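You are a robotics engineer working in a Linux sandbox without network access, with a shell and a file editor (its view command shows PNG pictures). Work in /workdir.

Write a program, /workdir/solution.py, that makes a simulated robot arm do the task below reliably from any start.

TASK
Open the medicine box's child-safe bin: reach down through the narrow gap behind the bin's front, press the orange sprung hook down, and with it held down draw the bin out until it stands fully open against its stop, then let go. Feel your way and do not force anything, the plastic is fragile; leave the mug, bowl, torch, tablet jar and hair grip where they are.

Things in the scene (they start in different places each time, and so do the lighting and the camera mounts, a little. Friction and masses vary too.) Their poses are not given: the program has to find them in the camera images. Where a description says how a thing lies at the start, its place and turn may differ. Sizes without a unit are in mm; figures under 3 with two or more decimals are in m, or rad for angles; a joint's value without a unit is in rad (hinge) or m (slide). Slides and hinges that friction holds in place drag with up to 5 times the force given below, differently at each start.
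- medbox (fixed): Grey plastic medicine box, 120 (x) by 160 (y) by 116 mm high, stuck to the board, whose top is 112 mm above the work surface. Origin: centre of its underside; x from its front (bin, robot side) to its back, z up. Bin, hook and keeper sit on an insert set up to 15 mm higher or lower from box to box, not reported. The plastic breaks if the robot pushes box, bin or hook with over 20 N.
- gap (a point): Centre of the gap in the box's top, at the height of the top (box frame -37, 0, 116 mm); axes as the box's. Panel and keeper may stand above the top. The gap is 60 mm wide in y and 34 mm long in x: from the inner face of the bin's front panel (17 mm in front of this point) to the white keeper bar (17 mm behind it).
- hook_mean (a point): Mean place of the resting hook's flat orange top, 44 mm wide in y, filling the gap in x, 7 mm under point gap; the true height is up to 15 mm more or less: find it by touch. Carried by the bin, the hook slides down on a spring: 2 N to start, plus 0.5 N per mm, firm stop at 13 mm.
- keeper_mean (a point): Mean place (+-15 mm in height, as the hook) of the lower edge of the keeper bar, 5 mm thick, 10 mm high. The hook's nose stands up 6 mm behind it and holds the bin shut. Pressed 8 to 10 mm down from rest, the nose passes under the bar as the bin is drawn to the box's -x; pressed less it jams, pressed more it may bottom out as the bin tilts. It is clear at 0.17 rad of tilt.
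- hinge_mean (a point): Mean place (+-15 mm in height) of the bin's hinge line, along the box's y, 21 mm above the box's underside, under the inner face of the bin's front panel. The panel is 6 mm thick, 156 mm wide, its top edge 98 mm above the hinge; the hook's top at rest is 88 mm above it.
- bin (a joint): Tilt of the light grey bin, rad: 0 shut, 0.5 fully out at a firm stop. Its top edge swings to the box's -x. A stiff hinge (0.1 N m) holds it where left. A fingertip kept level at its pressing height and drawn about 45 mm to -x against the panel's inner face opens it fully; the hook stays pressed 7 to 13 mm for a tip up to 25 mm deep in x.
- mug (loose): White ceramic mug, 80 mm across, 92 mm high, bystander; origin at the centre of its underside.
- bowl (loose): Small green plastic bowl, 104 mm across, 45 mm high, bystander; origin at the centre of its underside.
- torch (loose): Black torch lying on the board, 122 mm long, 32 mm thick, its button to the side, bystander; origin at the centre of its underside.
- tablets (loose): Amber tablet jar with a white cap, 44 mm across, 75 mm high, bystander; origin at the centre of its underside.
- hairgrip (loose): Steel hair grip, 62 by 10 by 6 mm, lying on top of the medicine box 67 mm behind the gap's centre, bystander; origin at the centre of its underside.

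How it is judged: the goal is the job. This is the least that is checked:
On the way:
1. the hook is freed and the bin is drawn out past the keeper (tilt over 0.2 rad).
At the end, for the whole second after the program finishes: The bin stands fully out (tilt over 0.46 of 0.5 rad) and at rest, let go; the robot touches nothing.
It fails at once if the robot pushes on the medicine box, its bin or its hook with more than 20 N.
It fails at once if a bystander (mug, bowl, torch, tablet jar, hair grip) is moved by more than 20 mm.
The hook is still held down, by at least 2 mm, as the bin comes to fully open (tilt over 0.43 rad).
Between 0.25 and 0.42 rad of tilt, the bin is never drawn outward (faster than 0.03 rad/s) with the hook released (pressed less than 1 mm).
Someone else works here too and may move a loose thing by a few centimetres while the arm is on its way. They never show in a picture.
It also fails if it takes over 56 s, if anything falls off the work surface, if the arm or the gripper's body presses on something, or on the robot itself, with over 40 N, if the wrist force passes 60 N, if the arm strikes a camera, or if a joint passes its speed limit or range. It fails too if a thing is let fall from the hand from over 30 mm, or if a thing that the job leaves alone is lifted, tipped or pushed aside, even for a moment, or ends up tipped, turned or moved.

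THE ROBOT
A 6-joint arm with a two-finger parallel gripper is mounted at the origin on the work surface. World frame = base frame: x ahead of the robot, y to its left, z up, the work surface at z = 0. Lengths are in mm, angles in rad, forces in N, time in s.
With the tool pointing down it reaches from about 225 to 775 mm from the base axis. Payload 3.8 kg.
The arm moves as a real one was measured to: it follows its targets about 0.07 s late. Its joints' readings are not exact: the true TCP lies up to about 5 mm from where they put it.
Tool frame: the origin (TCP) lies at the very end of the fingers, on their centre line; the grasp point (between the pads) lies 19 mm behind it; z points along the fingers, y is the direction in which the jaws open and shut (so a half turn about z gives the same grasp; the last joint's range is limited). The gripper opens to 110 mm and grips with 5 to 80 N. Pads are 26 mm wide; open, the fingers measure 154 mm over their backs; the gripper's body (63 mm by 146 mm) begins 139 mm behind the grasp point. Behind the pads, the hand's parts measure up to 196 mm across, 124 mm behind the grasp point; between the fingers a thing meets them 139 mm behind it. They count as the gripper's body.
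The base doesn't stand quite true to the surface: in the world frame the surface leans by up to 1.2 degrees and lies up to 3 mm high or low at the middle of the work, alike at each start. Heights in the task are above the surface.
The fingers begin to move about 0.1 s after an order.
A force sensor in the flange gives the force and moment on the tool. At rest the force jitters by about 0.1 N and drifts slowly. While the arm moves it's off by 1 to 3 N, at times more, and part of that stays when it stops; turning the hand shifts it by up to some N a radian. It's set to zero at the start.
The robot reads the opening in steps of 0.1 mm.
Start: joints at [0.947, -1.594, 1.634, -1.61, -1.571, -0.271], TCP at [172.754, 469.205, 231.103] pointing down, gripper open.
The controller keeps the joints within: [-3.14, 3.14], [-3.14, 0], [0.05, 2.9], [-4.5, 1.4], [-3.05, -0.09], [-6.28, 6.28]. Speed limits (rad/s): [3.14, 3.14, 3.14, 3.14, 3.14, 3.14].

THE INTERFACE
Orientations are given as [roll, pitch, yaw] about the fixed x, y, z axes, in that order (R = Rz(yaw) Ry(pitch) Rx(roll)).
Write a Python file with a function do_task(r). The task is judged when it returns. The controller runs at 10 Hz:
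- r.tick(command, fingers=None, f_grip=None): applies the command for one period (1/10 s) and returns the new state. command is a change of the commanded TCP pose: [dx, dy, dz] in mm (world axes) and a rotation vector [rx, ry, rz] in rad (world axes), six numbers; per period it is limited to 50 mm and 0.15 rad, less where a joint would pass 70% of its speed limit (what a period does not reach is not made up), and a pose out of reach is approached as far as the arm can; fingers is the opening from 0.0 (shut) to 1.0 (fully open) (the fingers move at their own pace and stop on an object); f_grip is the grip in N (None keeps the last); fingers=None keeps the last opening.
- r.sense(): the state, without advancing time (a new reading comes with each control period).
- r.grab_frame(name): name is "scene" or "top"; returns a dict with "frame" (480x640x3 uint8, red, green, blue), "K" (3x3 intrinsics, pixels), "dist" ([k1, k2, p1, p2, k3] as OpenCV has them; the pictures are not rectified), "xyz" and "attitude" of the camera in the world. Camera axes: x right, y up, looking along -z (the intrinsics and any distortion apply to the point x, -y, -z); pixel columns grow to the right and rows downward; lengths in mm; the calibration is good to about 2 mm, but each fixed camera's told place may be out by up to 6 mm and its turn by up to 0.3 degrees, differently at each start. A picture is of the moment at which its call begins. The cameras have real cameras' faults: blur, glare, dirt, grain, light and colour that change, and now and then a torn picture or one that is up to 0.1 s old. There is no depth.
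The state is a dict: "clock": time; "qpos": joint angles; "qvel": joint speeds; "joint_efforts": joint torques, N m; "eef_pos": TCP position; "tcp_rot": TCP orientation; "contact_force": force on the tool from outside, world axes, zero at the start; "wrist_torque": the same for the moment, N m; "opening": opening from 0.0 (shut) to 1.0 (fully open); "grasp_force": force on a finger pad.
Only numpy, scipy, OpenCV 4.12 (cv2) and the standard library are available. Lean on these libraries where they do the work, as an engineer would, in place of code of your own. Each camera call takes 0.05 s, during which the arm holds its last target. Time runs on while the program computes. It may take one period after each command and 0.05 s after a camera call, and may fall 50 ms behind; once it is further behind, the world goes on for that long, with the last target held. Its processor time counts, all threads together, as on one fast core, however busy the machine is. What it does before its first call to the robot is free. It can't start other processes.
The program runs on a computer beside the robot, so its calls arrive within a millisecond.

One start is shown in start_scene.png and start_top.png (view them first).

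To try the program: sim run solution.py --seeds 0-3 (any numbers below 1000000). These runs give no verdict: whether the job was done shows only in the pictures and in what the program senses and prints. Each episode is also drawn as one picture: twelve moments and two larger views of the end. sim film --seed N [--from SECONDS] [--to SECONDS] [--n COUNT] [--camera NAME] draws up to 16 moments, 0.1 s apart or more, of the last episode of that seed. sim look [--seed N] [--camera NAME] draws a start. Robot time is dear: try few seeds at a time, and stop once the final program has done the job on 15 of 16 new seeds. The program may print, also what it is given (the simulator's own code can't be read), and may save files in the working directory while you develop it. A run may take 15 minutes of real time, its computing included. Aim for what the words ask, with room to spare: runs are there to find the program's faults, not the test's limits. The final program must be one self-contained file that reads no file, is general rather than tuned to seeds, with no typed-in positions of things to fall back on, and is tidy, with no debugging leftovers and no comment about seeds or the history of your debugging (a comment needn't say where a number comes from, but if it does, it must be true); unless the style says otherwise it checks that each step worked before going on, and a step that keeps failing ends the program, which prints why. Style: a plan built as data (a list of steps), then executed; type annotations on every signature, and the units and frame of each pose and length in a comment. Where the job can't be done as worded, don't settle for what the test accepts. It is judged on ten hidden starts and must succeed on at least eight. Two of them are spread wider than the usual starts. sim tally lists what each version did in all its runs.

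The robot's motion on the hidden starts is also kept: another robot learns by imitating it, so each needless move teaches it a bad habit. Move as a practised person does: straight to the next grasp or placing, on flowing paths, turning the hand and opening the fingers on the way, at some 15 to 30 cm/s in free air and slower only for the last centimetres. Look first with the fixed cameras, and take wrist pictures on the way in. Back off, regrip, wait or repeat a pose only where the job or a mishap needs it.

View /workdir/start_scene.png

View /workdir/start_top.png

```bash
cd /workdir; ls -la; sim --help; sim run --help; sim look --help; sim film --help; nproc; python3 -c "import matplotlib, PIL"
```

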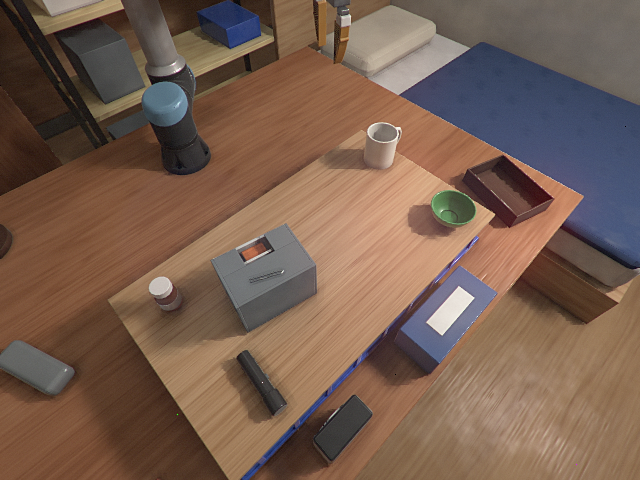

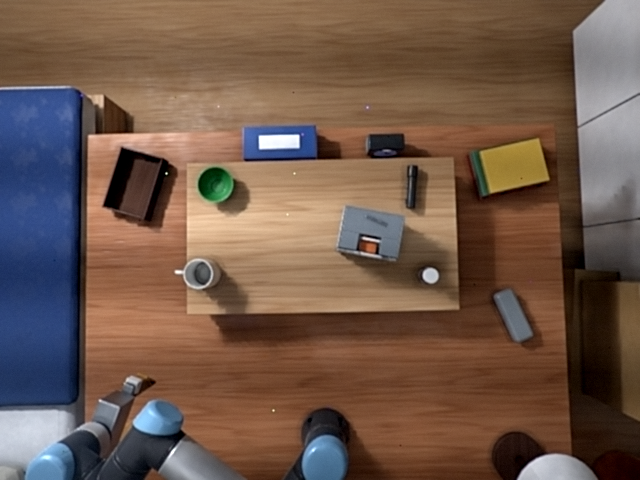

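```text
total 892
drwxr-xr-x  3 agent agent   4096 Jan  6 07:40 .
drwxr-xr-x 23 root  root    4096 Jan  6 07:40 ..
drwxr-xr-x  2 agent agent   4096 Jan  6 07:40 pics
-rw-r--r--  1 agent agent 495118 Jan  1  1970 start_scene.png
-rw-r--r--  1 agent agent 401769 Jan  1  1970 start_top.png
usage: sim [-h] {run,look,film,tally} ...

positional arguments:
  {run,look,film,tally}

options:
  -h, --help            show this help message and exit
usage: sim run [-h] [--seeds SEEDS] [--film] program

positional arguments:
  program

options:
  -h, --help     show this help message and exit
  --seeds SEEDS
  --film
usage: sim look [-h] [--seed SEED] [--camera CAMERA]

options:
  -h, --help       show this help message and exit
  --seed SEED
  --camera CAMERA
usage: sim film [-h] [--seed SEED] [--from START] [--to STOP] [--n N]
                [--camera CAMERA]

options:
  -h, --help       show this help message and exit
  --seed SEED
  --from START
  --to STOP
  --n N
  --camera CAMERA
4
Traceback (most recent call last):
  File "<string>", line 1, in <module>
    import matplotlib, PIL
ModuleNotFoundError: No module named 'matplotlib'
```

```bash
cd /workdir; mkdir -p data; cat > cap.py <<'E'
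import numpy as np, pickle, time, os
def do_task(r):
    out={}
    for n in ("scene","top"):
        out[n]=[r.grab_frame(n) for _ in range(3)]
    out['s']=r.sense()
    k=len(os.listdir('/workdir/data'))
    key="%.3f"%out['top'][0]['xyz'][0]
    pickle.dump(out,open('/workdir/data/c_%s.pkl'%key,'wb'))
    print(key)
    for n in ("scene","top"):
        print({k:np.round(v,3).tolist() for k,v in out[n][0].items() if k!='frame'})
    print(out['s'])
E
time sim run cap.py --seeds 0-7; ls data pics
```

```text
seed 0: ran (1.6 s)
  peaks (forces smoothed over 0.04 s; joint_speed as a share of its limit): {'wrist_N': 0.03, 'joint_speed': 0.0}
  printed:
    521.753
    {'K': [[366.73, 0.0, 320.78], [0.0, 366.79, 231.74], [0.0, 0.0, 1.0]], 'dist': [-0.033, 0.037, -0.0, 0.0, -0.013], 'xyz': [899.508, -265.529, 834.943], 'attitude': [0.571, 0.009, 0.837]}
    {'K': [[439.773, 0.0, 319.5], [0.0, 439.773, 239.5], [0.0, 0.0, 1.0]], 'dist': [-0.05, 0.06, 0.0, 0.0, 0.0], 'xyz': [521.753, 6.168, 1343.42], 'attitude': [0.073, -0.013, -1.578]}
    {'clock': 0.3, 'qpos': array([ 0.946704, -1.594296,  1.6338  , -1.610304, -1.5708  , -0.271296]), 'qvel': array([ 0.00014697,  0.00116329, -0.00025936, -0.00011643, -0.00074785,
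           -0.00026184]), 'joint_efforts': array([-1.14386730e-01, -2.29404614e+01, -2.45748094e+01, -2.80993889e+00,
            9.71357343e-03, -1.35739470e-03]), 'eef_pos': array([172.75275369, 469.20751496, 231.10148226]), 'tcp_rot': array([-3.14158813e+00,  2.55450898e-06, -1.92359265e+00]), 'contact_force': array([-0.1271937 ,  0.03248418, -0.09594073]), 'wrist_torque': array([ 0.00510403,  0.00477796, -0.00594881]), 'grasp_force': 0.0, 'opening': 1.0001357466063348}
seed 1: ran (1.6 s)
  peaks (forces smoothed over 0.04 s; joint_speed as a share of its limit): {'wrist_N': 0.03, 'joint_speed': 0.0}
  printed:
    504.332
    {'K': [[366.73, 0.0, 320.78], [0.0, 366.79, 231.74], [0.0, 0.0, 1.0]], 'dist': [-0.033, 0.037, -0.0, 0.0, -0.013], 'xyz': [902.147, -287.377, 796.803], 'attitude': [0.622, 0.004, 0.794]}
    {'K': [[439.773, 0.0, 319.5], [0.0, 439.773, 239.5], [0.0, 0.0, 1.0]], 'dist': [-0.05, 0.06, 0.0, 0.0, 0.0], 'xyz': [504.332, 16.98, 1364.429], 'attitude': [0.083, -0.009, -1.591]}
    {'clock': 0.3, 'qpos': array([ 0.946704, -1.594296,  1.6338  , -1.610304, -1.5708  , -0.271296]), 'qvel': array([-0.00082637,  0.00066384,  0.00084882,  0.00015249, -0.00014284,
           -0.00030379]), 'joint_efforts': array([-1.07436094e-01, -2.29357191e+01, -2.45826966e+01, -2.83084069e+00,
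           -9.27697192e-05, -8.43230359e-03]), 'eef_pos': array([172.75275369, 469.20751496, 231.10148226]), 'tcp_rot': array([-3.14158813e+00,  2.55450898e-06, -1.92359265e+00]), 'contact_force': array([-0.18541957, -0.18265096,  0.01158739]), 'wrist_torque': array([-0.00115497,  0.00143107, -0.00481   ]), 'grasp_force': 0.0, 'opening': 1.0001357466063348}
seed 2: ran (1.6 s)
  peaks (forces smoothed over 0.04 s; joint_speed as a share of its limit): {'wrist_N': 0.03, 'joint_speed': 0.0}
  printed:
    515.783
    {'K': [[366.73, 0.0, 320.78], [0.0, 366.79, 231.74], [0.0, 0.0, 1.0]], 'dist': [-0.033, 0.037, -0.0, 0.0, -0.013], 'xyz': [918.758, -259.534, 820.565], 'attitude': [0.569, 0.023, 0.861]}
    {'K': [[439.773, 0.0, 319.5], [0.0, 439.773, 239.5], [0.0, 0.0, 1.0]], 'dist': [-0.05, 0.06, 0.0, 0.0, 0.0], 'xyz': [515.783, 33.994, 1369.499], 'attitude': [0.078, -0.037, -1.556]}
    {'clock': 0.3, 'qpos': array([ 0.946692, -1.594296,  1.6338  , -1.610304, -1.5708  , -0.271296]), 'qvel': array([ 0.00074025,  0.00028578,  0.00034573, -0.00022826, -0.00104508,
           -0.00041095]), 'joint_efforts': array([-1.19007999e-01, -2.29354371e+01, -2.45873248e+01, -2.82045111e+00,
           -2.21513203e-03, -2.83819690e-03]), 'eef_pos': array([172.75838417, 469.20544189, 231.10148226]), 'tcp_rot': array([-3.14158813e+00,  2.55450898e-06, -1.92360465e+00]), 'contact_force': array([ 0.15846223, -0.19558209,  0.03485783]), 'wrist_torque': array([-0.00462026, -0.00458121, -0.00743185]), 'grasp_force': 0.0, 'opening': 1.0001357466063348}
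seed 3: ran (1.6 s)
  peaks (forces smoothed over 0.04 s; joint_speed as a share of its limit): {'wrist_N': 0.03, 'joint_speed': 0.0}
  printed:
    528.816
    {'K': [[366.73, 0.0, 320.78], [0.0, 366.79, 231.74], [0.0, 0.0, 1.0]], 'dist': [-0.033, 0.037, -0.0, 0.0, -0.013], 'xyz': [917.988, -274.96, 822.018], 'attitude': [0.579, 0.015, 0.844]}
    {'K': [[439.773, 0.0, 319.5], [0.0, 439.773, 239.5], [0.0, 0.0, 1.0]], 'dist': [-0.05, 0.06, 0.0, 0.0, 0.0], 'xyz': [528.816, 17.207, 1370.547], 'attitude': [0.048, -0.002, -1.547]}
    {'clock': 0.3, 'qpos': array([ 0.946704, -1.594296,  1.6338  , -1.610304, -1.5708  , -0.271296]), 'qvel': array([-4.54450208e-04,  7.41178030e-04, -2.98170534e-05,  2.24518539e-04,
            3.17825242e-04, -1.04596238e-03]), 'joint_efforts': array([-1.08806785e-01, -2.29429336e+01, -2.45695618e+01, -2.82529828e+00,
            3.14710714e-03,  7.23222385e-03]), 'eef_pos': array([172.75275369, 469.20751496, 231.10148226]), 'tcp_rot': array([-3.14158813e+00,  2.55450898e-06, -1.92359265e+00]), 'contact_force': array([-0.01417522,  0.05691879, -0.0817092 ]), 'wrist_torque': array([ 0.0031468 , -0.00025365, -0.00317214]), 'grasp_force': 0.0, 'opening': 1.0001357466063348}
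seed 4: ran (1.6 s)
  peaks (forces smoothed over 0.04 s; joint_speed as a share of its limit): {'wrist_N': 0.03, 'joint_speed': 0.0}
  printed:
    505.402
    {'K': [[366.73, 0.0, 320.78], [0.0, 366.79, 231.74], [0.0, 0.0, 1.0]], 'dist': [-0.033, 0.037, -0.0, 0.0, -0.013], 'xyz': [915.557, -249.882, 821.384], 'attitude': [0.612, 0.018, 0.864]}
    {'K': [[439.773, 0.0, 319.5], [0.0, 439.773, 239.5], [0.0, 0.0, 1.0]], 'dist': [-0.05, 0.06, 0.0, 0.0, 0.0], 'xyz': [505.402, 3.916, 1367.962], 'attitude': [0.086, 0.004, -1.559]}
    {'clock': 0.3, 'qpos': array([ 0.946704, -1.594296,  1.6338  , -1.610304, -1.5708  , -0.271296]), 'qvel': array([ 0.0002008 , -0.00058437,  0.00014066,  0.00012953, -0.00067037,
            0.00036551]), 'joint_efforts': array([-1.10832549e-01, -2.29521677e+01, -2.45808888e+01, -2.82776482e+00,
            9.98114248e-03, -9.03042780e-03]), 'eef_pos': array([172.75275369, 469.20751496, 231.10148226]), 'tcp_rot': array([-3.14158813e+00,  2.55450898e-06, -1.92359265e+00]), 'contact_force': array([ 0.17535028, -0.27902929, -0.00174154]), 'wrist_torque': array([ 0.0026828 , -0.00052063, -0.00114402]), 'grasp_force': 0.0, 'opening': 1.0001357466063348}
seed 5: ran (1.6 s)
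  peaks (forces smoothed over 0.04 s; joint_speed as a share of its limit): {'wrist_N': 0.03, 'joint_speed': 0.0}
  printed:
    514.249
    {'K': [[366.73, 0.0, 320.78], [0.0, 366.79, 231.74], [0.0, 0.0, 1.0]], 'dist': [-0.033, 0.037, -0.0, 0.0, -0.013], 'xyz': [905.783, -277.894, 820.93], 'attitude': [0.584, 0.001, 0.814]}
    {'K': [[439.773, 0.0, 319.5], [0.0, 439.773, 239.5], [0.0, 0.0, 1.0]], 'dist': [-0.05, 0.06, 0.0, 0.0, 0.0], 'xyz': [514.249, 28.72, 1355.317], 'attitude': [0.068, -0.029, -1.587]}
    {'clock': 0.3, 'qpos': array([ 0.946704, -1.594296,  1.6338  , -1.610304, -1.5708  , -0.271296]), 'qvel': array([ 1.96619983e-04, -2.15316109e-04,  5.62499755e-04,  4.14997120e-04,
            5.32088823e-05, -6.28135055e-04]), 'joint_efforts': array([-1.31472249e-01, -2.29422069e+01, -2.45824250e+01, -2.82572355e+00,
            4.39679442e-03,  9.76187396e-03]), 'eef_pos': array([172.75275369, 469.20751496, 231.10148226]), 'tcp_rot': array([-3.14158813e+00,  2.55450898e-06, -1.92359265e+00]), 'contact_force': array([ 0.13526077, -0.0221239 , -0.02948036]), 'wrist_torque': array([-0.00553625,  0.00469257,  0.00180936]), 'grasp_force': 0.0, 'opening': 1.0001357466063348}
seed 6: ran (1.6 s)
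  peaks (forces smoothed over 0.04 s; joint_speed as a share of its limit): {'wrist_N': 0.03, 'joint_speed': 0.0}
  printed:
    541.426
    {'K': [[366.73, 0.0, 320.78], [0.0, 366.79, 231.74], [0.0, 0.0, 1.0]], 'dist': [-0.033, 0.037, -0.0, 0.0, -0.013], 'xyz': [901.14, -271.412, 827.543], 'attitude': [0.591, 0.008, 0.809]}
    {'K': [[439.773, 0.0, 319.5], [0.0, 439.773, 239.5], [0.0, 0.0, 1.0]], 'dist': [-0.05, 0.06, 0.0, 0.0, 0.0], 'xyz': [541.426, 2.751, 1357.911], 'attitude': [0.057, -0.014, -1.558]}
    {'clock': 0.3, 'qpos': array([ 0.946704, -1.594296,  1.6338  , -1.610304, -1.5708  , -0.271296]), 'qvel': array([ 3.76454581e-04,  2.62925019e-04, -9.35618108e-06,  3.88027762e-04,
            2.70084582e-05,  2.76283344e-04]), 'joint_efforts': array([-1.11756669e-01, -2.29385922e+01, -2.45779424e+01, -2.82648406e+00,
           -7.42707505e-03,  9.36297920e-03]), 'eef_pos': array([172.75275369, 469.20751496, 231.10148226]), 'tcp_rot': array([-3.14158813e+00,  2.55450898e-06, -1.92359265e+00]), 'contact_force': array([-0.37449208, -0.5541396 , -0.04027168]), 'wrist_torque': array([ 0.00157575, -0.00401759,  0.00613004]), 'grasp_force': 0.0, 'opening': 1.0001357466063348}
seed 7: ran (1.6 s)
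  peaks (forces smoothed over 0.04 s; joint_speed as a share of its limit): {'wrist_N': 0.03, 'joint_speed': 0.0}
  printed:
    501.064
    {'K': [[366.73, 0.0, 320.78], [0.0, 366.79, 231.74], [0.0, 0.0, 1.0]], 'dist': [-0.033, 0.037, -0.0, 0.0, -0.013], 'xyz': [893.6, -283.152, 796.128], 'attitude': [0.588, 0.028, 0.777]}
    {'K': [[439.773, 0.0, 319.5], [0.0, 439.773, 239.5], [0.0, 0.0, 1.0]], 'dist': [-0.05, 0.06, 0.0, 0.0, 0.0], 'xyz': [501.064, 7.372, 1348.566], 'attitude': [0.085, 0.003, -1.541]}
    {'clock': 0.3, 'qpos': array([ 0.946704, -1.594296,  1.6338  , -1.610304, -1.5708  , -0.271296]), 'qvel': array([-0.00118417,  0.00053366,  0.00014795,  0.00055643, -0.00072103,
            0.00010386]), 'joint_efforts': array([-1.16835045e-01, -2.29413170e+01, -2.45896412e+01, -2.81629874e+00,
            2.22835706e-03, -4.00776732e-03]), 'eef_pos': array([172.75275369, 469.20751496, 231.10148226]), 'tcp_rot': array([-3.14158813e+00,  2.55450898e-06, -1.92359265e+00]), 'contact_force': array([-0.08575984, -0.21114518,  0.05793739]), 'wrist_torque': array([0.0033728 , 0.00300615, 0.0027264 ]), 'grasp_force': 0.0, 'opening': 1.0001357466063348}
8 run
data:
c_501.064.pkl
c_504.332.pkl
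c_505.402.pkl
c_514.249.pkl
c_515.783.pkl
c_521.753.pkl
c_528.816.pkl
c_541.426.pkl

pics:

real	0m9.002s
user	0m0.022s
sys	0m0.004s
```

```bash
cd /workdir; cat > mont.py <<'E'
import pickle,glob,cv2,numpy as np
fs=sorted(glob.glob('data/c_*.pkl'))
D=[pickle.load(open(f,'rb')) for f in fs]
for n in('scene','top'):
    im=[d[n][0]['frame'][:,:,::-1] for d in D]
    cv2.imwrite(f'm_{n}.png',np.vstack([np.hstack(im[i:i+3] + [im[0]*0]*(3-len(im[i:i+3]))) for i in range(0,8,3)]))
E
python3 mont.py; sim tally
```

View /workdir/m_scene.png

View /workdir/m_top.png

```text
version 1, cap.py: 8 runs, on seeds 0-7; peak wrist force 0 N, highest fall 0 mm, largest shift of a thing to be left alone 0 mm
The program as it stands hasn't run.
```

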